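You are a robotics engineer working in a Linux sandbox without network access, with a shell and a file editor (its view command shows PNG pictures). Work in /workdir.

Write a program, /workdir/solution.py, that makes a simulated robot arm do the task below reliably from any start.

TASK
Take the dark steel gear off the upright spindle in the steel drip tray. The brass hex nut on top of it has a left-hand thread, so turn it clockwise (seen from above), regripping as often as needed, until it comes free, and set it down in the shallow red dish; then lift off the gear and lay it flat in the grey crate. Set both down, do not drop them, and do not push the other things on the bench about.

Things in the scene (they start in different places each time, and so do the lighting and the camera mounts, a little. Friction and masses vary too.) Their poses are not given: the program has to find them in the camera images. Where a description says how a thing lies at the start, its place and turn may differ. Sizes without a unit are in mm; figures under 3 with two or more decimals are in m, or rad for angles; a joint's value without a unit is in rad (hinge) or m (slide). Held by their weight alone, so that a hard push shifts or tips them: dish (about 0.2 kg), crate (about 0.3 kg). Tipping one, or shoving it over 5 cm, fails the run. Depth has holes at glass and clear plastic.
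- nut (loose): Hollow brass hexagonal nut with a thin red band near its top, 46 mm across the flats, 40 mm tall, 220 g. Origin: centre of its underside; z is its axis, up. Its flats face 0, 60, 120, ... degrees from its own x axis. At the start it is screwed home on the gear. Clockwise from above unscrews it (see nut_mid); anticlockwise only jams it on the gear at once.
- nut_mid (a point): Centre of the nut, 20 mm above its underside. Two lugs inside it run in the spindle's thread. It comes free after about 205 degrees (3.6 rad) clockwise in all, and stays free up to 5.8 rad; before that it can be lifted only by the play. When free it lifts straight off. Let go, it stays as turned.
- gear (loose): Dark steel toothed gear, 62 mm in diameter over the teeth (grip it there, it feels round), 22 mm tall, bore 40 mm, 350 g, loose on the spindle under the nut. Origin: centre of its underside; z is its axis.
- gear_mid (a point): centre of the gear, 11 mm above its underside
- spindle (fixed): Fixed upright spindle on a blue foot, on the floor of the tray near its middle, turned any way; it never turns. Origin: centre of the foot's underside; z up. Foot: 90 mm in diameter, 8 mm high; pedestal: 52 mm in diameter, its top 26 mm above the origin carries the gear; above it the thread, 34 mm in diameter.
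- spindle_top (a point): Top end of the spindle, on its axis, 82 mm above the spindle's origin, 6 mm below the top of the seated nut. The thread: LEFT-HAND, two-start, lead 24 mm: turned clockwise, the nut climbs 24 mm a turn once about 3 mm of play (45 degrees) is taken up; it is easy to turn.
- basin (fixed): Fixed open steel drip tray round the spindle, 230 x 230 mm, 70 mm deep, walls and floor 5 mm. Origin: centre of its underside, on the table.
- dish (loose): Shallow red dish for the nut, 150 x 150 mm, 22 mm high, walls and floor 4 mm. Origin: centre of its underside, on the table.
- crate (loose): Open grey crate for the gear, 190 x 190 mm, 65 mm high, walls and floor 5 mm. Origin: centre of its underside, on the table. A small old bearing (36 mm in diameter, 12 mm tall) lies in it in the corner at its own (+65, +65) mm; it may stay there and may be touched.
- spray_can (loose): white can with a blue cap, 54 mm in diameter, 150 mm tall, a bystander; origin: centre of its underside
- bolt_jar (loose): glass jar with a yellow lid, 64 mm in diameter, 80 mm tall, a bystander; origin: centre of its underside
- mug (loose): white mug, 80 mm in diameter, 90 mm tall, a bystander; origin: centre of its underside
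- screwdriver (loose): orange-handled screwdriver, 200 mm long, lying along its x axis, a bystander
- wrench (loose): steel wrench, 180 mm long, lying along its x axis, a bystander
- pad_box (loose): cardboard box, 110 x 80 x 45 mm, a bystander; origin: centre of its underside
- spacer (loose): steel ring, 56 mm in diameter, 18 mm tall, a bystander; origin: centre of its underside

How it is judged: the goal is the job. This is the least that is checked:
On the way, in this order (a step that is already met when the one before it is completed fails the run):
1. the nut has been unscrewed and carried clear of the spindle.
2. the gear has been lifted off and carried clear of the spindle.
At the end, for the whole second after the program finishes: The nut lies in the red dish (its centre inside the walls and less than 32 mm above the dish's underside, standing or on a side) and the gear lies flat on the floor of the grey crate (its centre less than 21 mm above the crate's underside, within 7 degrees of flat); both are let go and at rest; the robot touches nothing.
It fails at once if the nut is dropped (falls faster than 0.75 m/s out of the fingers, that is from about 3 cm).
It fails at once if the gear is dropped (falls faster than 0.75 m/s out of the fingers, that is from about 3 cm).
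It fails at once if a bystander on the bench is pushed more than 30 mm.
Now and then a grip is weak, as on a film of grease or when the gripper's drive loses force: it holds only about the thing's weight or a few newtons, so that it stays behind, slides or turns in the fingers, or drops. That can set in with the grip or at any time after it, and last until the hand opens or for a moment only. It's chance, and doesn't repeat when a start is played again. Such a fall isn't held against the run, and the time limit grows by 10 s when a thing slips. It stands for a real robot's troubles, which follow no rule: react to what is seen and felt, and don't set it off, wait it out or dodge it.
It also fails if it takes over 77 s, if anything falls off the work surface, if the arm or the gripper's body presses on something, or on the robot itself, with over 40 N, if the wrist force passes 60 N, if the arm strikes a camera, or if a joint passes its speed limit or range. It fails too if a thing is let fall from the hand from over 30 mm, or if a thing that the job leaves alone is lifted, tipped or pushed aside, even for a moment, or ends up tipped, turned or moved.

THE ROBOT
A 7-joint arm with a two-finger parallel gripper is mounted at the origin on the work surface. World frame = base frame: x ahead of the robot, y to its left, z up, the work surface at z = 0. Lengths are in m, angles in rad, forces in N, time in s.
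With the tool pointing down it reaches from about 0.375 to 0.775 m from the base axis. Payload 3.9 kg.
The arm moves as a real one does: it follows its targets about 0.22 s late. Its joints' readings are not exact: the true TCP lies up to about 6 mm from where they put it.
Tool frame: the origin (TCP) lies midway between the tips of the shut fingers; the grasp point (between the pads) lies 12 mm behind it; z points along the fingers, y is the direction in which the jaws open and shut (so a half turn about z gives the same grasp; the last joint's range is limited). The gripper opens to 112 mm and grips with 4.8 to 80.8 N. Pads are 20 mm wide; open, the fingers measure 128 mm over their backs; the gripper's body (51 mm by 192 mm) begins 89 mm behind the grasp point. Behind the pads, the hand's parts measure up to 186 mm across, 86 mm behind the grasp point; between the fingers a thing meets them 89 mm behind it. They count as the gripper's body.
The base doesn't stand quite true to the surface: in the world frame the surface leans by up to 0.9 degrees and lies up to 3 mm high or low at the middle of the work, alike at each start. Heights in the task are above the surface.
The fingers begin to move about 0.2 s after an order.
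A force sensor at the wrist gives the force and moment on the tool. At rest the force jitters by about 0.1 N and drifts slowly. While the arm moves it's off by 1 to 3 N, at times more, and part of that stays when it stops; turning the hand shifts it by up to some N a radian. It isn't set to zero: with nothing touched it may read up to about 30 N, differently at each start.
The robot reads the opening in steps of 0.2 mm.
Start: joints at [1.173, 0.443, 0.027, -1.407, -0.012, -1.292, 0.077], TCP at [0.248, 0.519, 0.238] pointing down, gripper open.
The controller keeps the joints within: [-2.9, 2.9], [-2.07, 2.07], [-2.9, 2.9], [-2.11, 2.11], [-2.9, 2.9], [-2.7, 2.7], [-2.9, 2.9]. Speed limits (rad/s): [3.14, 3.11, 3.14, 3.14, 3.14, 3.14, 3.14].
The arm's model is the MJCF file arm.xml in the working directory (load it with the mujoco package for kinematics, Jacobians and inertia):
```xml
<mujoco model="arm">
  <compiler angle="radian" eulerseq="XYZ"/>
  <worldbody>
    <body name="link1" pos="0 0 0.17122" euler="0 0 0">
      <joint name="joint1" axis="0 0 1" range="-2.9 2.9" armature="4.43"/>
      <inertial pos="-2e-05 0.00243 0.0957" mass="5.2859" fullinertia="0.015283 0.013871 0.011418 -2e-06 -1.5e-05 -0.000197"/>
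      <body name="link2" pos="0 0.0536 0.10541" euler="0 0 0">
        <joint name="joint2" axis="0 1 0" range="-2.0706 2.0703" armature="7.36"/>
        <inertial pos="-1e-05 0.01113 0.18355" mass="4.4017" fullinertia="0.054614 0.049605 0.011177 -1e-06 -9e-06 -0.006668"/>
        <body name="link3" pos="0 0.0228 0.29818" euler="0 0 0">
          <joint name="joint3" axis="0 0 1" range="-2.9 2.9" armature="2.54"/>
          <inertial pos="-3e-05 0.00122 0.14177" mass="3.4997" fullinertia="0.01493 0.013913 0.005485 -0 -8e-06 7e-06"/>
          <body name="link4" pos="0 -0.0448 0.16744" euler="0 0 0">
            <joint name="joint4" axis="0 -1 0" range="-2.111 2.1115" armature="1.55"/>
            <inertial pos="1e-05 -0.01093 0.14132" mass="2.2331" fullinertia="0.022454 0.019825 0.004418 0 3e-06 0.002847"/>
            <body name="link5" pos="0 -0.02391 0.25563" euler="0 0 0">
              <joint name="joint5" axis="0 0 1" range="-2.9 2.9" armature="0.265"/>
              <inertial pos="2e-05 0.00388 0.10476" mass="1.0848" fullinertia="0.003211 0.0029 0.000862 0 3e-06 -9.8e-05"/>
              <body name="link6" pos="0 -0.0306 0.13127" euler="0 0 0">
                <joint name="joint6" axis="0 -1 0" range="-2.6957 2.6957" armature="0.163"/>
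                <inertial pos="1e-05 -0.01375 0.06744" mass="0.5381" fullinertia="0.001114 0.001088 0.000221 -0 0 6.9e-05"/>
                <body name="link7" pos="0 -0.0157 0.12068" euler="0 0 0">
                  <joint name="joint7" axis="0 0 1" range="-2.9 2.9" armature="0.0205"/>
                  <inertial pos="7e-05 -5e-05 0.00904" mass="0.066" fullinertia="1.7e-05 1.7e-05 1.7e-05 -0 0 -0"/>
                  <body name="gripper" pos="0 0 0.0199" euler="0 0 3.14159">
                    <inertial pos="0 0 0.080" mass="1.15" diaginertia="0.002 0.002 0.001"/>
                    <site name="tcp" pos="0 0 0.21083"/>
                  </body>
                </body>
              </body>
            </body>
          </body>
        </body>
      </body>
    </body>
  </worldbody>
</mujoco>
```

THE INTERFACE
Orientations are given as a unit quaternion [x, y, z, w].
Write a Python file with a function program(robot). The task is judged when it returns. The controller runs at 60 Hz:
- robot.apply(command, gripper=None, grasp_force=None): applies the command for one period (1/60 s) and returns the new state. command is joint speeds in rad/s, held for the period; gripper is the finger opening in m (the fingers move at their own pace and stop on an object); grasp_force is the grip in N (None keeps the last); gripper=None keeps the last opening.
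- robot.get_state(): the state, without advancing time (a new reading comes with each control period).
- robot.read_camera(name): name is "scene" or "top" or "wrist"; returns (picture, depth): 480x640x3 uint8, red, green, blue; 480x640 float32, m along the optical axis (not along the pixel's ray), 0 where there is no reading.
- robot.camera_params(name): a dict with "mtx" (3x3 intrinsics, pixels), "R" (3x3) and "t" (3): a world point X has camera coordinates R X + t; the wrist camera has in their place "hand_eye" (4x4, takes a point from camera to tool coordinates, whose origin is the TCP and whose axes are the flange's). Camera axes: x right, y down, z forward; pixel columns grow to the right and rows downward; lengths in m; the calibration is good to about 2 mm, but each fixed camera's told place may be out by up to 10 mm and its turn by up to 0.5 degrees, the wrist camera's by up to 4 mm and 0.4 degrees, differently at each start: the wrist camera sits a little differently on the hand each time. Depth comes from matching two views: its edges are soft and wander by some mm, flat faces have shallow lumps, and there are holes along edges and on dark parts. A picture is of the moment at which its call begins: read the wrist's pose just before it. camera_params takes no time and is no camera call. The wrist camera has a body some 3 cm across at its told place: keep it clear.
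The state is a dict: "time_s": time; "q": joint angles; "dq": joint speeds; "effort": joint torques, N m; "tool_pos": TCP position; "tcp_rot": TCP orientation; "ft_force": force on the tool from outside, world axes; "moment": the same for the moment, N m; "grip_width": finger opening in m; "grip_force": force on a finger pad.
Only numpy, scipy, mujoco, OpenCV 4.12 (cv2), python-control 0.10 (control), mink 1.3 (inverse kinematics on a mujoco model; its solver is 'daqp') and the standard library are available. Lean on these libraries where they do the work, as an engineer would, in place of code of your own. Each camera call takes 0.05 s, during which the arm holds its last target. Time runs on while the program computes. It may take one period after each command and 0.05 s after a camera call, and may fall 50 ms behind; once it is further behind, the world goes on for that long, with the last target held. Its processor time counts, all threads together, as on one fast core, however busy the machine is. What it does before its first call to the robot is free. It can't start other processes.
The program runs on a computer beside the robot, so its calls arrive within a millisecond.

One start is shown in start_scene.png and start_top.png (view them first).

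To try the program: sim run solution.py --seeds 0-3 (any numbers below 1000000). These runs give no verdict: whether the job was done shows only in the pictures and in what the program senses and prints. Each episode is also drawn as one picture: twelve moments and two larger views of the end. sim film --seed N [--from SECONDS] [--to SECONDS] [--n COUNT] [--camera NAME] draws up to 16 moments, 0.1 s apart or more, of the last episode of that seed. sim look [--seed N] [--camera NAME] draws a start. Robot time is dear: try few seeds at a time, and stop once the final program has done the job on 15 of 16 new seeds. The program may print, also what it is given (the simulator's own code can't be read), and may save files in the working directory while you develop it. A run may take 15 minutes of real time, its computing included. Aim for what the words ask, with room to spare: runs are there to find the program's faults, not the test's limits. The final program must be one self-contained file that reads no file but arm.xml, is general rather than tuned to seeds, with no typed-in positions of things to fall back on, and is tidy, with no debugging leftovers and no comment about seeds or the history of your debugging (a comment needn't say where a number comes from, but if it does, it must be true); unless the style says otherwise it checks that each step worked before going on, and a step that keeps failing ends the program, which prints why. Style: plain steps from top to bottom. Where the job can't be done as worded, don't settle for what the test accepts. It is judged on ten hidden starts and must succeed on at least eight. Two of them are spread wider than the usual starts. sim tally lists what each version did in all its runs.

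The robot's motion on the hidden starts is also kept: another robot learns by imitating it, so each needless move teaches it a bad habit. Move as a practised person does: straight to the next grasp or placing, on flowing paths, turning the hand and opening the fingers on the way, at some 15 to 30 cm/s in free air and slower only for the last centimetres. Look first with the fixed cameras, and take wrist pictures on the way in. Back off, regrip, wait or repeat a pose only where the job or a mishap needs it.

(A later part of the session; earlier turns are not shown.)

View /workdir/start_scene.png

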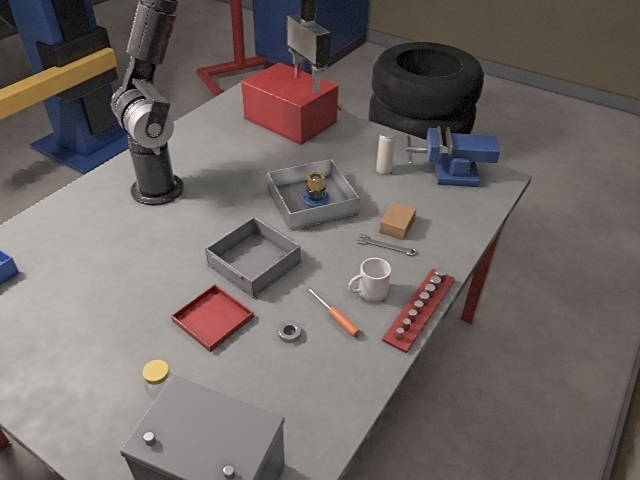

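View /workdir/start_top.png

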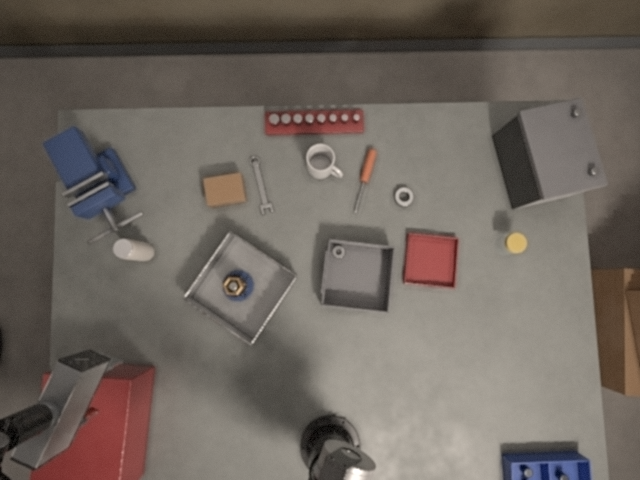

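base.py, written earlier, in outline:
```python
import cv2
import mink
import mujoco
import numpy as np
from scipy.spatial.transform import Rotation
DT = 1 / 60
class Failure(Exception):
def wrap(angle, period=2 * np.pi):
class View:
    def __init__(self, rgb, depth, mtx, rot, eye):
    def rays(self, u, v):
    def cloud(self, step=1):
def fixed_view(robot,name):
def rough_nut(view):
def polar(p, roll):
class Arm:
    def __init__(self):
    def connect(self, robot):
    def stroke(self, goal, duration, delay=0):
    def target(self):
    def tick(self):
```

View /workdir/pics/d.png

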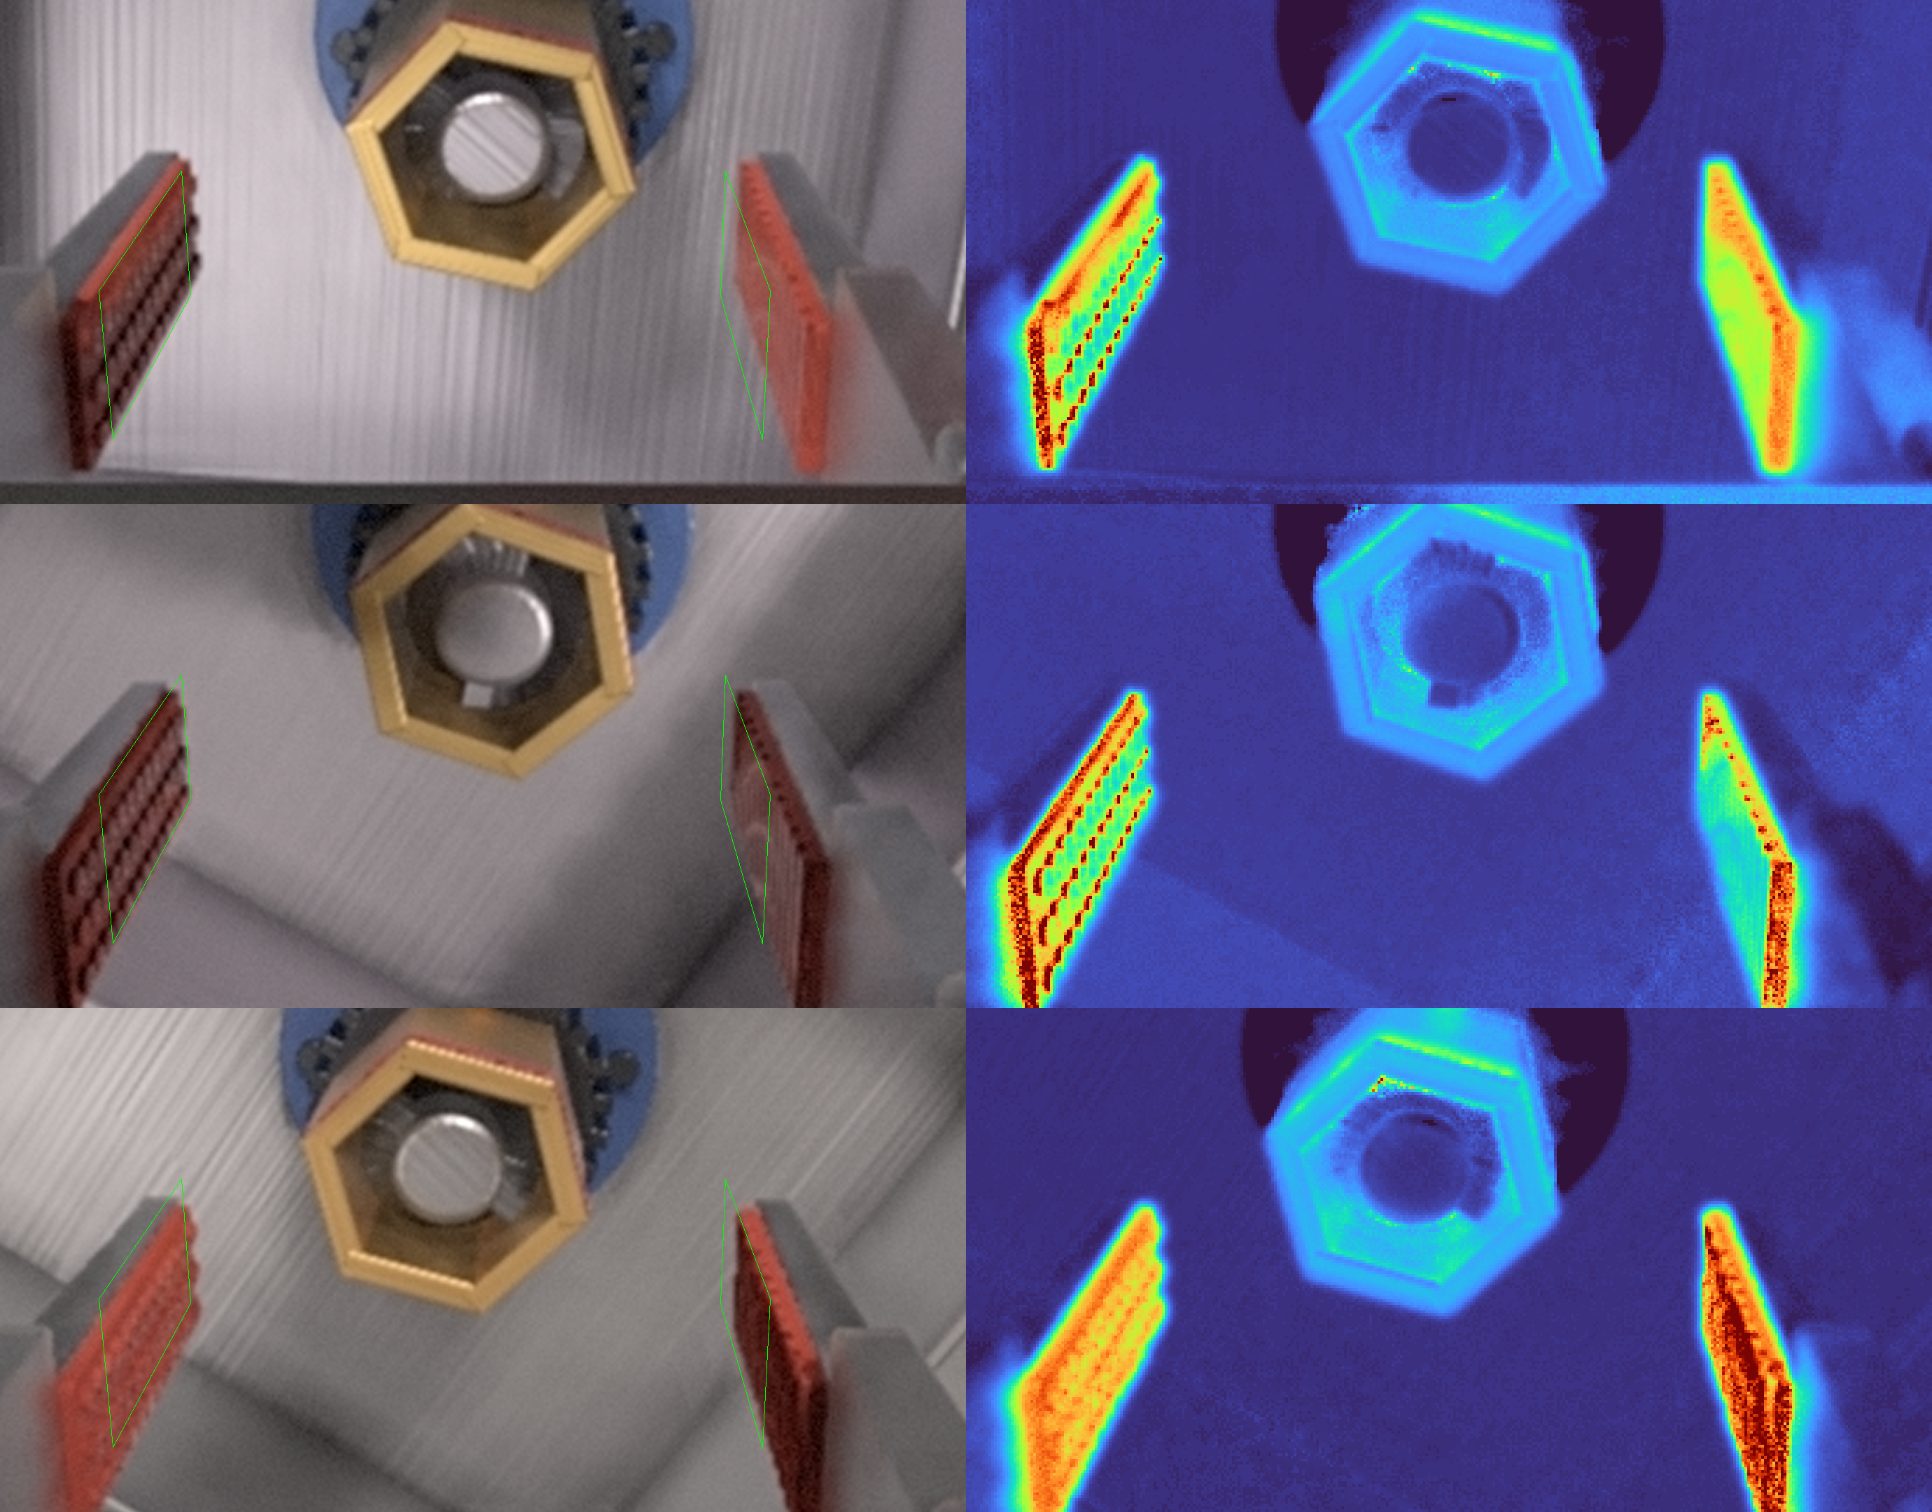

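```bash
cd /workdir; cat > p4.py <<'E'
import cv2,numpy as np,pickle,glob,time
from base import *
from scipy.optimize import minimize,least_squares
from scipy.ndimage import map_coordinates
def proj(X,K,R,e):
    c=(X-e)@R@K.T;return c[...,:2]/c[...,2:]
def pads(rgb,K,H,w):
    f=rgb.astype(np.float32);red=(f[...,0]-f[...,1])/(f[...,0]+f[...,1]+10)>.2
    out=[];cor=np.array([[.01,-w/2,0],[.01,w/2,0]])
    for sg,(u,v) in zip((-1,1),proj(cor,K,H[:3,:3],H[:3,3]).astype(int)):
        win=red[v-22:v+40,u-25:u+25].astype(np.uint8)
        n,lab,st,_=cv2.connectedComponentsWithStats(win);m=lab==1+st[1:,4].argmax()
        vs,us=np.nonzero(m);top=np.sort(vs)[3]-.5
        inner=np.mean([ (sg*np.nonzero(m[r])[0]).min() for r in range(int(top)+5,int(top)+18)])*sg-sg*.5
        out.append([u-25+inner,v-22+top])
    out=np.array(out)
    mid=cor*[.5,1,1]
    def res(e): return np.r_[proj(mid,K,H[:3,:3],H[:3,3]+e)[:,0]-out[:,0],proj(cor,K,H[:3,:3],H[:3,3]+e)[:,1]-out[:,1]]
    r=least_squares(res,np.zeros(3));return r.x,r.fun
a=np.repeat(np.arange(6)*np.pi/3,9);t=np.tile(np.linspace(-.5,.5,9),6)
def ring(p,rad):
    b=a+p[3];return np.c_[p[0]+rad*(np.cos(b)-t*np.sin(b)),p[1]+rad*(np.sin(b)+t*np.cos(b)),np.full(len(b),p[2])]
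for f in sorted(glob.glob('data/r_*'))[1:]:
    L,C=pickle.load(open(f,'rb'))
    for n,s,p,(rgb,dep) in [c for c in C if c[0]=='wrist'][2:]:
        H=p['hand_eye'];K=p['mtx'];e,r=pads(rgb,K,H,s['grip_width'])
        Rt=Rotation.from_quat(s['tcp_rot']).as_matrix()
        V=View(rgb,dep,K,Rt@H[:3,:3],s['tool_pos']+Rt@(H[:3,3]+e))
        P,c=V.cloud(2);d=np.hypot(*(P[:,:2]-L[-1][3]['tool_pos'][:2]).T)
        fl=P[(d>.055)&(d<.09)&(P[:,2]<.03)];cf=np.linalg.lstsq(np.c_[fl[:,:2]-L[-1][3]['tool_pos'][:2],np.ones(len(fl))],fl[:,2],rcond=None)[0]
        T=P[(d<.04)&(P[:,2]>cf[2]+.075)&(P[:,2]<.11)];c0=T[:,:2].mean(0)
        F=cv2.GaussianBlur(rgb[...,1].astype(np.float32)-rgb[...,2],(0,0),1)
        def sm(p,r): u=proj(ring(p,r),K,V.rot,V.eye);return map_coordinates(F,u[:,::-1].T,order=1).mean()
        def sc(p): return -(sm(p,.0222)-sm(p,.0238))
        def sc0(p): return -(2*sm(p,.021)-sm(p,.025)-sm(p,.017))
        b=min([np.r_[c0,cf[2]+.088,y] for y in np.radians(np.arange(0,60,5))],key=sc0)
        sim=lambda b:np.vstack([b,b+np.diag([.001,.001,.002,.05])])
        b=minimize(sc0,b,method='Nelder-Mead',options=dict(initial_simplex=sim(b),xatol=5e-5)).x
        b2=minimize(sc,b,method='Nelder-Mead',options=dict(initial_simplex=sim(b),xatol=5e-5)).x
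        u=proj(ring(b2,.021),K,V.rot,V.eye).round().astype(int);dd=dep[u[:,1],u[:,0]];zz=np.median((V.eye+V.rays(u[:,0],u[:,1])*dd[:,None])[dd>0,2])
        print((e*1e3).round(1),r.round(1),'floor',np.degrees(cf[:2]).round(2),round(cf[2]*1e3+88,1),'c0',(c0*1e3).round(1),(b*[1e3,1e3,1e3,57.3]).round(1),(b2*[1e3,1e3,1e3,57.3]).round(1),'zd',round(zz*1e3,1))
    print([round(float(sm(b2,r))) for r in np.arange(.015,.027,.001)])
E
python p4.py
```

```text
[-2.4 -1.7  2.7] [ 0. -0. -0.  0.] floor [ 0.31 -0.41] 93.1 c0 [ 539. -234.] [ 538.5 -236.3   87.    12.4] [ 539.  -233.9   94.5   12.4] zd 92.8
[-2.4 -1.7  2.7] [ 0. -0. -0.  0.] floor [ 0.25 -0.46] 93.3 c0 [ 538.7 -233.6] [ 538.4 -236.3   88.2   12.5] [ 538.8 -234.1   93.8   12.3] zd 93.1
[-2.2 -1.7  2.4] [ 0. -0. -0.  0.] floor [ 0.23 -0.54] 93.7 c0 [ 538.7 -233.6] [ 538.2 -236.1   88.9   12.6] [ 538.6 -234.1   93.8   12.3] zd 93.3
[-2.3 -1.7  2.5] [ 0. -0. -0.  0.] floor [ 0.23 -0.51] 93.6 c0 [ 538.6 -233.6] [ 538.3 -236.2   88.9   12.2] [ 538.6 -234.1   93.7   12.7] zd 93.4
[12, 15, 24, 41, 56, 63, 61, 51, 30, 9, 0, -2]
[ 0.7 -0.7  6.1] [ 0. -0. -0.  0.] floor [ 0.1  -0.23] 92.7 c0 [448.1 240.4] [450.6 238.5  85.7  56.4] [449.1 240.2  93.2  56.8] zd 91.6
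[ 0.1 -0.6  7.6] [ 0. -0. -0.  0.] floor [ 0.2  -0.31] 91.1 c0 [448.6 240.1] [451.  238.3  85.3  56.8] [449.6 239.8  90.8  56.4] zd 90.4
[ 0.4 -0.8  6.6] [ 0. -0. -0.  0.] floor [ 0.2  -0.31] 92.1 c0 [448.  240.1] [450.5 238.4  86.8  56.3] [449.2 239.7  91.3  56. ] zd 91.6
[ 0.5 -0.8  6.5] [ 0. -0. -0.  0.] floor [ 0.24 -0.37] 92.2 c0 [448.2 240.3] [450.5 238.4  86.9  56.1] [449.2 239.7  91.4  56. ] zd 91.5
[10, 12, 18, 29, 39, 43, 42, 35, 20, 6, 0, -1]
[ 3.5 -1.5  2.6] [-0.   0.   0.5 -0.5] floor [ 0.33 -0.31] 94.3 c0 [ 624.4 -109.3] [ 624.2 -112.6   88.1   22.2] [ 624.3 -110.    95.9   22.2] zd 93.8
[ 3.4 -1.7  2.9] [-0.   0.   0.5 -0.5] floor [ 0.35 -0.43] 94.2 c0 [ 624.2 -110.3] [ 623.7 -112.8   88.5   22.2] [ 623.8 -110.3   94.8   22.5] zd 93.8
[ 3.6 -1.6  3. ] [ 0. -0. -0.  0.] floor [ 0.34 -0.46] 94.2 c0 [ 623.4 -109.7] [ 623.6 -112.6   89.2   22.3] [ 623.7 -110.1   95.    22.1] zd 93.8
[ 3.6 -1.6  3. ] [ 0. -0. -0.  0.] floor [ 0.38 -0.49] 94.2 c0 [ 623.7 -109.7] [ 623.6 -112.6   89.2   22.4] [ 623.7 -110.2   94.8   22.1] zd 93.9
[16, 19, 27, 39, 48, 51, 49, 42, 27, 12, 6, 5]
```

```bash
cd /workdir; cat > solution.py <<'E'
"""Unscrew the nut and set it in the red dish, then lay the gear in the grey crate.

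Lengths are in m, angles in rad, forces in N. The hand points down throughout. Its "roll" is
its turn, clockwise from above, from the line that joins it to the robot's base.
"""
from dataclasses import dataclass

import cv2
import mink
import mujoco
import numpy as np
from scipy.ndimage import map_coordinates
from scipy.optimize import least_squares, minimize
from scipy.spatial.transform import Rotation

cv2.setNumThreads(1)


@dataclass(frozen=True)
class Part:
    name: str
    height: float
    widths: tuple    # least and greatest finger opening while it is held
    opening: float   # finger opening for reaching round it
    hang: float      # how far its underside is held below the fingertips
    seat: float      # height of its underside when it is home on the spindle


NUT = Part("nut", 0.040, (0.037, 0.056), 0.072, 0.012, 0.053)
GEAR = Part("gear", 0.022, (0.054, 0.066), 0.084, 0.005, 0.031)

FLATS = 0.046           # the nut, across its flats
SIXTH = np.pi / 3
SPINDLE_TOP = 0.087     # above the bench
RISE = 0.024 / (2 * np.pi)  # the nut's climb per radian
PLAY = 0.003
FULL_TURN = 4.2         # the nut is free from 3.6 to 5.8

DT = 1 / 60
SPEED = 0.28            # cruising speed in free air
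TURN_SPEED = 1.8
RAMP = 0.6              # time to reach cruising speed
MAX_ROLL = 2.72
GRIP = 30.0
BUMP = 20.0             # a force that no move should meet
ATTEMPTS = 5

CELL = 0.004            # maps of the bench
MAP_ORIGIN = np.array([0.1, -0.8])
MAP_SHAPE = (220, 400)


class Mishap(Exception):
    """A step went wrong and may be tried again."""


class Failure(Exception):
    """The job cannot go on."""


def wrap(angle, period=2 * np.pi):
    return (angle + period / 2) % period - period / 2


def azimuth(point):
    return np.arctan2(point[1], point[0])


def distance(points, centre):
    """Distance as seen from above."""
    return np.hypot(points[..., 0] - centre[0], points[..., 1] - centre[1])


def fit_plane(points):
    """Least-squares (a, b, c) of z = a x + b y + c."""
    return np.linalg.lstsq(np.c_[points[:, :2], np.ones(len(points))], points[:, 2], rcond=None)[0]


# ---------------------------------------------------------------- seeing

def redness(rgb):
    rgb = rgb.astype(np.float32)
    return (rgb[..., 0] - rgb[..., 1]) / (rgb[..., 0] + rgb[..., 1] + 10)


def is_brass(rgb):
    rgb = rgb.astype(np.float32)
    return ((rgb[..., 1] - rgb[..., 2]) / (rgb[..., 1] + rgb[..., 2] + 10) > 0.13) & (redness(rgb) < 0.25)


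@dataclass
class View:
    """A picture, with the camera's axes (columns of rot) and place (eye)."""
    rgb: np.ndarray
    depth: np.ndarray
    mtx: np.ndarray
    rot: np.ndarray
    eye: np.ndarray

    def project(self, points):
        pixels = (points - self.eye) @ self.rot @ self.mtx.T
        return pixels[:, :2] / pixels[:, 2:]

    def cloud(self, step):
        """Points and colours of every step-th pixel that has a depth."""
        v, u = step * np.array(np.nonzero(self.depth[::step, ::step]))
        rays = np.c_[u, v, np.ones(len(u))] @ (self.rot @ np.linalg.inv(self.mtx)).T
        return self.eye + rays * self.depth[v, u, None], self.rgb[v, u]


def fixed_view(robot, name):
    params = robot.camera_params(name)
    rgb, depth = robot.read_camera(name)
    return View(rgb, cv2.medianBlur(depth, 3), params["mtx"], params["R"].T, -params["R"].T @ params["t"])


def camera_offset(view, opening):
    """Error in the wrist camera's place, from where it sees the tips of the two red pads.

    The view is in tool coordinates. Returns None if the pads do not stand out.
    """
    corners = np.array([[0.010, -opening / 2, 0.0], [0.010, opening / 2, 0.0]])
    seen = []
    for side, (u, v) in zip((-1, 1), view.project(corners).astype(int)):
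        red = redness(view.rgb[v - 24:v + 44, u - 26:u + 26]) > 0.2
        count, labels, stats, _ = cv2.connectedComponentsWithStats(red.astype(np.uint8))
        if count < 2:
            return None
        rows, cols = np.nonzero(labels == 1 + stats[1:, cv2.CC_STAT_AREA].argmax())
        if len(rows) < 100 or not 2 < rows[3] < rows[-1] - 18:
            return None
        inner = np.mean([(side * cols[rows == rows[3] + i]).min() for i in range(4, 17)])
        seen.append([u - 26 + side * (inner - 0.5), v - 24 + rows[3] - 0.5])
    seen = np.array(seen)

    def misfit(offset):
        inner_edges = view.project(corners * [0.5, 1, 1] - offset)[:, 0]
        return np.r_[inner_edges - seen[:, 0], view.project(corners - offset)[:, 1] - seen[:, 1]]

    offset = least_squares(misfit, np.zeros(3)).x
    return offset if np.abs(offset).max() < 0.010 else None


def fit_hexagon(view, guess):
    """Fit the upright nut's top rim near guess: (its centre, direction of a flat), or None."""
    yellow = cv2.GaussianBlur(view.rgb[..., 1].astype(np.float32) - view.rgb[..., 2], (0, 0), 1)
    flats = np.repeat(np.arange(6) * SIXTH, 9)
    along = np.tile(np.linspace(-0.5, 0.5, 9), 6)

    def outline(pose, radius):
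        cos, sin = np.cos(flats + pose[3]), np.sin(flats + pose[3])
        points = pose[:3] + radius * np.c_[cos - along * sin, sin + along * cos, 0 * cos]
        return map_coordinates(yellow, view.project(points).T[::-1], order=1)

    def edge(pose, half_width):
        return outline(pose, FLATS / 2 - half_width) - outline(pose, FLATS / 2 + half_width)

    pose = max((np.r_[guess, yaw] for yaw in np.arange(12) * SIXTH / 12), key=lambda p: edge(p, 0.002).mean())
    for half_width in (0.002, 0.0008):
        simplex = np.vstack([pose, pose + np.diag([0.001, 0.001, 0.002, 0.05])])
        pose = minimize(lambda p: -edge(p, half_width).mean(), pose, method="Nelder-Mead",
                        options=dict(initial_simplex=simplex, xatol=3e-4, fatol=0.05, maxfev=120)).x
    contrast = edge(pose, 0.002).reshape(6, -1).mean(axis=1)
    if np.sort(contrast)[1] < 10 or np.linalg.norm(pose[:3] - guess) > 0.010:
        return None
    return pose[:3], pose[3]


def cells(points):
    index = np.rint((points[:, :2] - MAP_ORIGIN) / CELL).astype(int)
    return tuple(np.clip(index, 0, np.array(MAP_SHAPE) - 1).T)


def draw_map(points, values=1.0):
    """The greatest value that falls in each cell of the bench."""
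    grid = np.zeros(MAP_SHAPE, np.float32)
    np.maximum.at(grid, cells(points), np.float32(values))
    return grid


def best_match(grid, kernels):
    """Score and place of the strongest response to any of the kernels."""
    scores = np.max([cv2.filter2D(grid, -1, np.float32(k), borderType=cv2.BORDER_CONSTANT) for k in kernels], axis=0)
    return scores.max(), MAP_ORIGIN + CELL * np.array(np.unravel_index(scores.argmax(), scores.shape))


def find_square(points, side, name):
    """Centre of the square rim of the given side among the points."""
    x, y = np.mgrid[-50:51, -50:51] * CELL
    kernels = []
    for turn in np.radians(np.arange(0, 90, 5)):
        cos, sin = np.cos(turn), np.sin(turn)
        out = np.maximum(abs(x * cos + y * sin), abs(y * cos - x * sin)) - side / 2
        rim, beyond = abs(out + 0.003) < 0.005, abs(out - 0.018) < 0.005
        kernels.append(rim / rim.sum() - beyond / beyond.sum())
    score, centre = best_match(cv2.dilate(draw_map(points), np.ones((3, 3))), kernels)
    if score < 0.55:
        raise Mishap(f"the {name} is not to be seen")
    return centre


class Bench:
    """The layout at the start, from a fixed camera. Heights in it are above the bench."""

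    def __init__(self, view):
        points, colours = view.cloud(1)
        index = (points[:, :2] - MAP_ORIGIN) / CELL
        keep = (index > 0).all(axis=1) & (index < MAP_SHAPE).all(axis=1) & (abs(points[:, 2] - 0.08) < 0.13)
        points, colours = points[keep], colours[keep]

        sample = points[::20]
        plane = np.array([0, 0, np.median(sample[:, 2])])
        for band in (0.015, 0.008, 0.005):
            plane = fit_plane(sample[abs(sample[:, 2] - sample[:, :2] @ plane[:2] - plane[2]) < band])
        points[:, 2] -= points[:, :2] @ plane[:2] + plane[2]
        height = points[:, 2]

        rims = points[(height > 0.035) & (height < 0.08)]
        tray = find_square(rims, 0.230, "tray")
        self.crate = find_square(rims[distance(rims, tray) > 0.115], 0.190, "crate")
        self.dish = find_square(points[(height < 0.035) & (redness(colours) > 0.14)], 0.150, "dish")
        nut = points[(distance(points, tray) < 0.07) & (height > 0.075)]
        if len(nut) < 20:
            raise Mishap("the nut is not to be seen in the tray")
        self.spindle = nut[:, :2].mean(axis=0)

        self.shift = np.zeros(2)    # from this camera's coordinates to the arm's
        self.level = 0.0            # z of the bench under the spindle
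        self.points = points[height > 0.012]
        self.relief = draw_map(points, height)

    def register(self, spindle, level):
        """Move the layout to where the wrist camera finds the spindle."""
        self.shift = spindle - self.spindle
        self.spindle, self.level = spindle, level
        self.dish, self.crate = self.dish + self.shift, self.crate + self.shift
        self.points[:, :2] += self.shift

    def highest_between(self, start, end):
        """z of the tallest thing, the spindle aside, near the hand's arc between two places."""
        angles = np.linspace(azimuth(start), azimuth(end), 20)
        radii = np.linspace(np.hypot(*start[:2]), np.hypot(*end[:2]), 20)
        points = self.points[(self.points[:, 2] > 0.06) & (distance(self.points, self.spindle) > 0.045)]
        near = np.any([distance(points, (r * np.cos(a), r * np.sin(a))) < 0.075 for a, r in zip(angles, radii)], axis=0)
        return self.level + points[near, 2].max(initial=0.07)


def survey(robot):
    for camera in ("top", "scene"):
        try:
            return Bench(fixed_view(robot, camera))
        except Mishap as mishap:
            print(f"{camera} camera: {mishap}")
    raise Failure("neither fixed camera shows the tray, the nut, the dish and the crate")


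@dataclass
class Sighting:
    """A part that is off the spindle."""
    centre: np.ndarray   # of its top
    bottom: float        # z of its underside
    level: float         # z of the bench there
    yaws: np.ndarray     # directions of the hand in which it can be gripped
    tilt: float
    others: np.ndarray   # points of the things round it


def locate(part, view, bench):
    """Find a part as the thing of its colour that stands where nothing stood at the start."""
    points, colours = view.cloud(1 if view.eye[2] > 0.8 else 2)
    low = (points[:, 2] < bench.level + 0.14) & (points[:, 2] > bench.level - 0.04) & (distance(points, (0, 0)) > 0.25)
    points, colours = points[low], colours[low]
    if len(points) < 1000:
        return None
    where = cells(points[:, :2] - bench.shift)
    before = cv2.dilate(bench.relief, np.ones((5, 5)))[where]
    flat = before < 0.015
    if flat.sum() < 300:
        return None
    level = np.median((points[:, 2] - bench.relief[where])[flat])
    height = points[:, 2] - level
    brass = is_brass(colours)
    likely = brass if part is NUT else ~brass & (redness(colours) < 0.2)
    new = likely & (height > before + 0.010)

    radius = np.hypot(*np.mgrid[-9:10, -9:10]) * CELL
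    disc = radius < 0.032
    score, centre = best_match(draw_map(points[new]), [disc * CELL**2])
    if score < 0.0005:
        return None
    top = np.percentile(points[new & (distance(points, centre) < 0.032), 2], 90)
    upper = likely & (points[:, 2] < top + 0.006) & (points[:, 2] > max(top - 0.025, level + 0.015))
    if part is GEAR:
        ring = (radius > 0.019) & (radius < 0.031)
        _, centre = best_match(draw_map(points[upper & (distance(points, centre) < 0.05)]), [ring])
    body = points[upper & (distance(points, centre) < (0.04 if part is NUT else 0.034))]
    if len(body) < 20:
        return None
    centre, sides, angle = cv2.minAreaRect(np.float32(body[:, :2]))

    tilt = 0.0
    if part is NUT:
        upright = fit_hexagon(view, np.r_[centre, top])
        if upright:
            centre, yaws = upright[0][:2], upright[1] + np.pi / 2 + np.arange(6) * SIXTH
            bottom = top - NUT.height
        else:
            yaws, bottom = np.radians(angle) + np.arange(4) * np.pi / 2, top - FLATS
    else:
        face = body[abs(distance(body, centre) - 0.025) < 0.003]
        if len(face) < 10:
            return None
        slope = fit_plane(face)[:2]
        tilt = np.arctan(np.hypot(*slope))
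        yaws = azimuth(slope) + np.array([0, np.pi]) if tilt > 0.25 else np.arange(24) * np.pi / 12
        bottom = np.median(face[:, 2]) - GEAR.height
    others = points[(height > 0.012) & (distance(points, centre) > 0.036)]
    return Sighting(np.r_[centre, top], max(bottom, level), level, yaws, tilt, others)


def clearest_roll(rolls, present, tip, opening, obstacles):
    """Of the rolls, the nearest to the present one that leaves the hand room at tip."""
    offsets = obstacles[distance(obstacles, tip) < 0.15] - tip
    offsets = offsets[offsets[:, 2] > -0.004]
    above = offsets[:, 2]
    # Half sizes of the pads, of the links behind them and of the gripper's body.
    half_x = np.select([above < 0.040, above < 0.090], [0.010, 0.018], 0.026)
    half_y = np.select([above < 0.040, above < 0.090], [opening / 2 + 0.008, opening / 2 + 0.037], 0.096)

    def room(roll):
        cos, sin = np.cos(azimuth(tip) - roll), np.sin(azimuth(tip) - roll)
        gaps = np.maximum(abs(offsets[:, :2] @ [cos, sin]) - half_x, abs(offsets[:, :2] @ [-sin, cos]) - half_y)
        return np.sort(np.r_[gaps, np.full(5, 0.008)])[4]

    return max((r for r in rolls if abs(r) <= MAX_ROLL), key=lambda r: room(r) - 0.0005 * abs(r - present))


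# ---------------------------------------------------------------- moving

def progress(time, duration):
    """Share of a stroke done after time: a smooth start, a steady middle and a smooth stop."""
    ramp = min(RAMP, duration / 2)

    def covered(t):
        t = max(t, 0.0)
        return t - ramp / 2 if t > ramp else (t - ramp / np.pi * np.sin(np.pi * t / ramp)) / 2

    return (covered(time) - covered(time - duration + ramp)) / (duration - ramp)


def stroke_time(length, speed):
    cruise = abs(length) / speed
    return cruise + RAMP if cruise > RAMP else max(2 * np.sqrt(cruise * RAMP), 0.3)


class Arm:
    """Moves the hand by strokes in (azimuth, radius, z, roll). Strokes that overlap add up to one flowing path."""

    def __init__(self, robot):
        model = mujoco.MjModel.from_xml_path("arm.xml")
        self.config = mink.Configuration(model)
        self.tool = mink.FrameTask("tcp", "site", position_cost=1.0, orientation_cost=0.05, gain=0.8)
        self.elbow = mink.PostureTask(model, cost=[0, 0, 0.01, 0, 0, 0, 0], gain=0.02)
        self.elbow.set_target(np.zeros(model.nq))
        self.limits = [mink.ConfigurationLimit(model, gain=0.2, min_distance_from_limits=0.03),
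                       mink.VelocityLimit(model, {f"joint{i}": 2.4 for i in range(1, 8)})]
        self.robot = robot
        self.state = robot.get_state()
        self.config.update(self.state["q"])
        self.goal = self.pose()
        self.strokes = []
        self.clock = 0.0
        self.opening = None
        self.held = None
        self.zero = self.state["ft_force"].copy()
        self.smooth_force = self.zero.copy()
        self.camera_offset = None

    @property
    def tip(self):
        return self.state["tool_pos"]

    @property
    def axes(self):
        return Rotation.from_quat(self.state["tcp_rot"]).as_matrix()

    @property
    def width(self):
        return self.state["grip_width"]

    @property
    def force(self):
        return self.smooth_force - self.zero

    def tare(self):
        self.zero = self.smooth_force.copy()

    def pose(self):
        """The measured (azimuth, radius, z, roll)."""
        return np.array([azimuth(self.tip), np.hypot(*self.tip[:2]), self.tip[2],
                         wrap(azimuth(self.tip) - azimuth(self.axes[:, 0]))])

    def target(self):
        return self.goal - sum(step * (1 - progress(self.clock - start, duration))
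                               for start, duration, step in self.strokes)

    def move(self, xy=None, z=None, roll=None, duration=None, speed=SPEED):
        """Begin a stroke, and return how long it will take."""
        goal = self.goal.copy()
        if xy is not None:
            goal[:2] = azimuth(xy), np.hypot(*xy[:2])
        if z is not None:
            goal[2] = z
        if roll is not None:
            goal[3] = roll
        step = goal - self.goal
        length = np.linalg.norm(step[:3] * [max(goal[1], self.goal[1]), 1, 1])
        duration = duration or max(stroke_time(length, speed), stroke_time(step[3], TURN_SPEED))
        self.strokes.append((self.clock, duration, step))
        self.goal = goal
        return duration

    def time_left(self):
        return max((start + duration - self.clock for start, duration, _ in self.strokes), default=0.0)

    def halt(self):
        """Drop the strokes under way and draw the target back to where the hand is."""
        self.goal, self.strokes = self.target(), []
        here = self.pose()
        self.move(self.tip, here[2], here[3], duration=np.clip(8 * np.abs(here - self.goal)[:3].max(), 0.08, 0.4))

    def tick(self):
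        self.clock += DT
        self.strokes = [s for s in self.strokes if s[0] + s[1] > self.clock]
        angle, radius, z, roll = self.target()
        self.tool.set_target(mink.SE3.from_rotation_and_translation(
            mink.SO3.from_rpy_radians(np.pi, 0.0, angle - roll),
            np.array([radius * np.cos(angle), radius * np.sin(angle), z])))
        speeds = mink.solve_ik(self.config, [self.tool, self.elbow], DT, "daqp", damping=1e-6, limits=self.limits)
        self.config.integrate_inplace(speeds, DT)
        self.state = self.robot.apply(speeds, self.opening, GRIP)
        self.smooth_force += 0.5 * (self.state["ft_force"] - self.smooth_force)

    def run(self, duration=None, until=None, give=None):
        """Follow the strokes for a time (by default to their end), or until a condition holds.

        give names the world axes along which the hand yields to force. Returns whether the
        condition was met, and raises Mishap on a bump or if the held part is lost.
        """
        for _ in range(round((self.time_left() if duration is None else duration) / DT)):
            if until and until():
                return True
            if give is not None:
                push = (self.force - np.clip(self.force, -3.0, 3.0)) * give * 0.0004 * DT
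                cos, sin = np.cos(self.goal[0]), np.sin(self.goal[0])
                self.goal[:3] += [(push[1] * cos - push[0] * sin) / self.goal[1], push[0] * cos + push[1] * sin, push[2]]
            self.tick()
            if self.held and self.width < self.held.widths[0]:
                raise Mishap(f"the {self.held.name} slipped out of the fingers")
            if np.linalg.norm(self.force) > (BUMP if give is None else 1.5 * BUMP):
                raise Mishap(f"the hand met a force of {np.round(self.force)} N")
        return bool(until and until())

    def look(self):
        """A wrist picture in world coordinates. The first that shows the pads well calibrates the camera."""
        params = self.robot.camera_params("wrist")
        self.state = self.robot.get_state()
        rgb, depth = self.robot.read_camera("wrist")
        rot, eye = params["hand_eye"][:3, :3], params["hand_eye"][:3, 3]
        if self.camera_offset is None and not self.held:
            self.camera_offset = camera_offset(View(rgb, depth, params["mtx"], rot, eye), self.width)
        if self.camera_offset is not None:
            eye = eye + self.camera_offset
        return View(rgb, depth, params["mtx"], self.axes @ rot, self.tip + self.axes @ eye)


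# ---------------------------------------------------------------- the steps

def swing_to(arm, xy, roll, cruise, down_to):
    """Swing over to xy at the cruising height and start down. Returns a picture taken on the way in."""
    duration = arm.move(xy, roll=roll)
    if abs(cruise - arm.goal[2]) > 0.001:
        arm.move(z=cruise, duration=duration if cruise < arm.goal[2] else None)
    arm.run(duration - 0.35)
    arm.move(z=down_to, speed=0.18)
    arm.run(min(duration, 0.35))
    return arm.look()


def finish_reach(arm, xy, z, roll):
    """Blend a correction into the descent, sideways first, and follow it down."""
    duration = arm.move(xy, roll=roll)
    arm.move(z=z, duration=max(duration + 0.2, arm.time_left(), stroke_time(z - arm.goal[2], 0.12)))
    arm.run()


def grip(arm, part):
    """Close on the part, letting it centre the hand, and check the grip."""
    arm.tare()
    arm.opening = 0.0
    widths = []

    def settled():
        widths.append(arm.width)
        return len(widths) > 20 and widths[-6] - arm.width < 0.0003 and arm.state["grip_force"] > 0.6 * GRIP

    if not arm.run(1.5, until=settled, give=[1, 1, 0]):
        raise Mishap(f"the grip on the {part.name} is only {arm.state['grip_force']:.0f} N")
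    if not part.widths[0] < arm.width < part.widths[1]:
        raise Mishap(f"the fingers closed to {arm.width * 1000:.0f} mm, not on the {part.name}")
    arm.held = part


def let_go(arm, part):
    """Open the fingers and wait until they are off the part."""
    arm.held = None
    arm.opening = part.opening
    clear = min(max(arm.width, part.widths[0]) + 0.008, part.opening - 0.002)
    for _ in range(90):
        arm.tick()
        if arm.width > clear and not arm.strokes:
            arm.tare()
            return
    raise Failure("the fingers do not open")


def top_on_spindle(view, bench):
    """Points of the top of what sits on the spindle."""
    points, _ = view.cloud(2)
    points = points[(distance(points, bench.spindle) < 0.03) & (points[:, 2] < bench.level + 0.135)]
    ring = points[distance(points, bench.spindle) > 0.020]
    if len(ring) < 50:
        raise Mishap("the spindle is not to be seen")
    return ring[ring[:, 2] > np.percentile(ring[:, 2], 85) - 0.006]


def see_nut(view, bench):
    """The nut on the spindle: centre of its top, direction of a flat and z of the bench."""
    points, _ = view.cloud(2)
    points = points[points[:, 2] < bench.level + 0.135]
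    away = distance(points, bench.spindle)
    floor = points[(away > 0.060) & (away < 0.085), 2]
    nut = points[(away < 0.05) & (points[:, 2] > bench.level + 0.07)]
    if len(floor) < 100 or len(nut) < 100:
        raise Mishap("the nut is not to be seen on the spindle")
    top = np.percentile(nut[:, 2], 85)
    fit = fit_hexagon(view, np.r_[nut[nut[:, 2] > top - 0.012, :2].mean(axis=0), top])
    if not fit:
        raise Mishap("the nut's outline is not clear")
    return *fit, np.median(floor) - 0.005


def unscrew_nut(arm, bench, first):
    """Grip the nut with the wrist wound back and turn it clockwise until it is free."""
    arm.opening = NUT.opening
    latest_start = MAX_ROLL - FULL_TURN
    cruise = max(bench.highest_between(arm.tip, bench.spindle) + 0.03, bench.level + 0.18)
    view = swing_to(arm, bench.spindle, latest_start if first else None, cruise, bench.level + 0.09)
    top, flat, level = see_nut(view, bench)
    if first:
        bench.register(top[:2], top[2] - NUT.seat - NUT.height)
    print("nut", top.round(4), round(flat, 3), round(level, 4), arm.camera_offset)

    # The height that the nut has gained tells how far it has been turned already.
    climbed = top[2] - bench.level - NUT.seat - NUT.height
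    turn = max(FULL_TURN - ((climbed + PLAY) / RISE if climbed > 0.0015 else 0.0), 0.0)
    latest_start = min(MAX_ROLL - turn, arm.goal[3] + SIXTH / 2) if not first else latest_start
    square = azimuth(top) - flat - np.pi / 2
    roll = latest_start - (latest_start - square) % SIXTH
    z = top[2] - NUT.height + NUT.hang
    finish_reach(arm, top, z, roll)
    grip(arm, NUT)

    if turn > 0:
        duration = arm.move(z=z + turn * RISE - PLAY / 2, roll=roll + turn)
        if arm.run(duration - 0.3, until=lambda: arm.width > FLATS + 0.004, give=[1, 1, 1]):
            raise Mishap("the fingers slid round the nut")


def grip_gear(arm, bench):
    """Reach down round the gear on the spindle and grip it."""
    arm.opening = GEAR.opening
    z = bench.level + GEAR.seat + GEAR.hang
    cruise = max(bench.highest_between(arm.tip, bench.spindle), bench.level + SPINDLE_TOP) + 0.04
    view = swing_to(arm, bench.spindle, None, cruise, z + 0.01)
    top = np.median(top_on_spindle(view, bench)[:, 2])
    print("gear top", top - bench.level)
    if top < bench.level + GEAR.seat + GEAR.height / 2:
        raise Mishap("the gear is not on the spindle")
    finish_reach(arm, bench.spindle, max(z, top - GEAR.height + GEAR.hang - 0.002), None)
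    grip(arm, GEAR)


def grip_fallen(arm, bench, part, seen):
    """Reach for a part that lies somewhere it should not, and grip it."""
    if not 0.36 < np.hypot(*seen.centre[:2]) < 0.79:
        raise Failure(f"the {part.name} lies out of reach")

    def plan(seen):
        tip = np.r_[seen.centre[:2], seen.bottom + part.hang]
        rolls = wrap(azimuth(tip) - seen.yaws)
        return tip, clearest_roll(rolls, arm.goal[3], tip, part.opening, seen.others)

    arm.opening = part.opening
    tip, roll = plan(seen)
    cruise = max(bench.highest_between(arm.tip, tip) + 0.03, bench.level + 0.18)
    seen = locate(part, swing_to(arm, tip, roll, cruise, bench.level + 0.15), bench)
    if not seen:
        raise Mishap(f"the {part.name} is not where it was seen")
    tip, roll = plan(seen)
    arm.run(arm.move(tip, roll=roll) - 0.3)
    finish_reach(arm, tip, tip[2], roll)
    grip(arm, part)


def lift(arm, bench, part, place):
    """Lift the part straight up until it is clear of the spindle and of all on the way to place."""
    clear = max(bench.highest_between(arm.tip, place), bench.level + SPINDLE_TOP) + part.hang + 0.008
    duration = arm.move(z=max(clear + 0.022, arm.goal[2] + 0.02), speed=0.08)
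    if not arm.run(duration + 0.5, until=lambda: arm.tip[2] > clear, give=[1, 1, 0]):
        raise Mishap(f"the {part.name} does not come up")


def set_down(arm, bench, part, place):
    """Carry the part over place, lower it until it is felt to rest, and let go."""
    low = np.r_[place, bench.level + 0.005 + part.hang]
    rolls = arm.goal[3] + np.radians(np.arange(-90, 91, 10))
    roll = clearest_roll(rolls, arm.goal[3], low - [0, 0, bench.level], part.opening, bench.points)
    arm.tare()
    view = swing_to(arm, place, roll, arm.goal[2], low[2] + 0.02)

    # The picture gives the height of the floor and shows if the part has slid in the fingers.
    points, _ = view.cloud(2)
    floor = points[(distance(points, place) < 0.055) & (abs(points[:, 2] - bench.level) < 0.02), 2]
    in_hand = (points - arm.tip) @ arm.axes
    top = in_hand[(abs(in_hand) < [0.03, 0.015, 0.04]).all(axis=1), 2]
    if len(floor) < 50 or len(top) < 50:
        raise Mishap(f"the {part.name} and the floor under it are not to be seen")
    floor = np.median(floor)
    hang = max(part.hang, np.percentile(top, 20) + part.height)
    print("floor", floor - bench.level, "hang", np.percentile(top, 20) + part.height, "roll", roll)

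    arm.move(z=floor + hang + 0.005, duration=max(arm.time_left(), 0.5))
    arm.run(arm.time_left() - 0.25)
    arm.move(z=floor + max(hang - 0.006, 0.001), duration=1.2)
    arm.run(0.25)
    arm.tare()
    if arm.run(arm.time_left() + 0.2, until=lambda: arm.force[2] > 4.0):
        arm.halt()
    print("touch", arm.tip[2] - floor, arm.force)
    let_go(arm, part)


def rise_and_find(arm, bench, part, height):
    """Raise the empty hand and look for the part on the way up."""
    arm.move(z=max(arm.goal[2], bench.level + height))
    arm.run(arm.time_left() + 0.3, until=lambda: arm.tip[2] > bench.level + height - 0.035)
    return arm.look()


def is_home(part, seen, place):
    if part is NUT:
        return distance(seen.centre, place) < 0.055 and seen.centre[2] - seen.level < 0.056
    return distance(seen.centre, place) < 0.08 and seen.centre[2] - seen.level < 0.035 and seen.tilt < 0.12


def search(arm, bench, part):
    """After a mishap: where the part lies, or None if it is on the spindle."""
    raise Failure("search")


def transfer(arm, bench, part, place):
    """Take a part off the spindle and set it down at place, picking it up again if it is lost."""
    seen = None
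    for attempt in range(ATTEMPTS):
        try:
            if seen:
                grip_fallen(arm, bench, part, seen)
            elif part is NUT:
                unscrew_nut(arm, bench, attempt == 0)
            else:
                grip_gear(arm, bench)
            target = getattr(bench, place)
            lift(arm, bench, part, target)
            set_down(arm, bench, part, target)
            seen = locate(part, rise_and_find(arm, bench, part, 0.13), bench)
            print(seen and (seen.centre, seen.level, seen.tilt, len(seen.yaws)), target)
        except Mishap as mishap:
            print(f"{arm.state['time_s']:.1f} s: {mishap}")
            arm.halt()
            let_go(arm, part)
            seen = search(arm, bench, part)
        if seen and is_home(part, seen, getattr(bench, place)):
            return
        raise Failure("not home")
    raise Failure(f"the {part.name} is not in the {place} after {ATTEMPTS} attempts")


def program(robot):
    arm = Arm(robot)
    try:
        bench = survey(robot)
        transfer(arm, bench, NUT, "dish")
        transfer(arm, bench, GEAR, "crate")
        arm.run()
        print("Done: the nut is in the dish and the gear is in the crate.")
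    except Failure as failure:
        print(f"Stopped: {failure}")
E
cat > p5.py <<'E'
import pickle,glob,time,sys
from solution import *
import solution
bm=solution.best_match
def b2(g,k):
    r=bm(g,k);print(round(float(r[0]),2),end=' ');return r
solution.best_match=b2
def fv(p,o): return View(o[0],cv2.medianBlur(o[1],3),p['mtx'],p['R'].T,-p['R'].T@p['t'])
for f in sorted(glob.glob('data/*.pkl')):
    d=pickle.load(open(f,'rb'))
    vs=[(n,fv(d[n+'_p'],d[n])) for n in('top','scene')] if isinstance(d,dict) else [(c[0],fv(c[2],c[3])) for c in d[1][:2] if c[0]!='wrist']
    for n,v in vs:
        t=time.time()
        try: b=Bench(v);print(n,b.spindle.round(3),b.dish.round(3),b.crate.round(3),round(b.highest_between(np.array([.248,.518]),b.spindle),3),round(b.highest_between(b.dish,b.spindle),3),round(b.highest_between(b.crate,b.spindle),3),round(time.time()-t,2))
        except Mishap as m: print(n,m)
E
python p5.py
```

```text
0.95 0.92 1.0 top [0.425 0.334] [ 0.592 -0.316] [0.616 0.12 ] 0.208 0.07 0.07 0.21
0.67 0.76 0.95 scene [0.439 0.312] [ 0.6   -0.324] [0.62  0.104] 0.206 0.071 0.071 0.19
0.99 0.94 0.99 top [ 0.423 -0.156] [0.432 0.332] [0.544 0.104] 0.194 0.07 0.07 0.2
0.76 0.68 0.79 scene [ 0.417 -0.157] [0.42  0.336] [0.532 0.104] 0.182 0.075 0.075 0.19
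0.96 0.89 1.0 top [ 0.475 -0.026] [0.576 0.32 ] [ 0.52  -0.388] 0.211 0.07 0.07 0.21
0.85 0.89 0.83 scene [ 0.471 -0.036] [0.564 0.316] [ 0.508 -0.388] 0.17 0.07 0.07 0.21
0.96 0.96 1.0 top [ 0.536 -0.229] [ 0.628 -0.024] [0.504 0.396] 0.211 0.07 0.07 0.2
0.77 0.81 0.89 scene [ 0.535 -0.241] [ 0.62  -0.028] [0.488 0.388] 0.183 0.07 0.07 0.19
0.97 0.94 1.0 top [0.447 0.237] [ 0.428 -0.384] [ 0.508 -0.052] 0.209 0.07 0.07 0.19
0.77 0.81 0.96 scene [0.447 0.233] [ 0.432 -0.376] [ 0.508 -0.052] 0.204 0.075 0.075 0.19
0.9 0.84 0.99 top [ 0.629 -0.108] [0.58 0.18] [ 0.38  -0.336] 0.205 0.07 0.07 0.2
0.77 0.75 0.86 scene [ 0.615 -0.095] [0.564 0.196] [ 0.368 -0.32 ] 0.206 0.07 0.07 0.2
```

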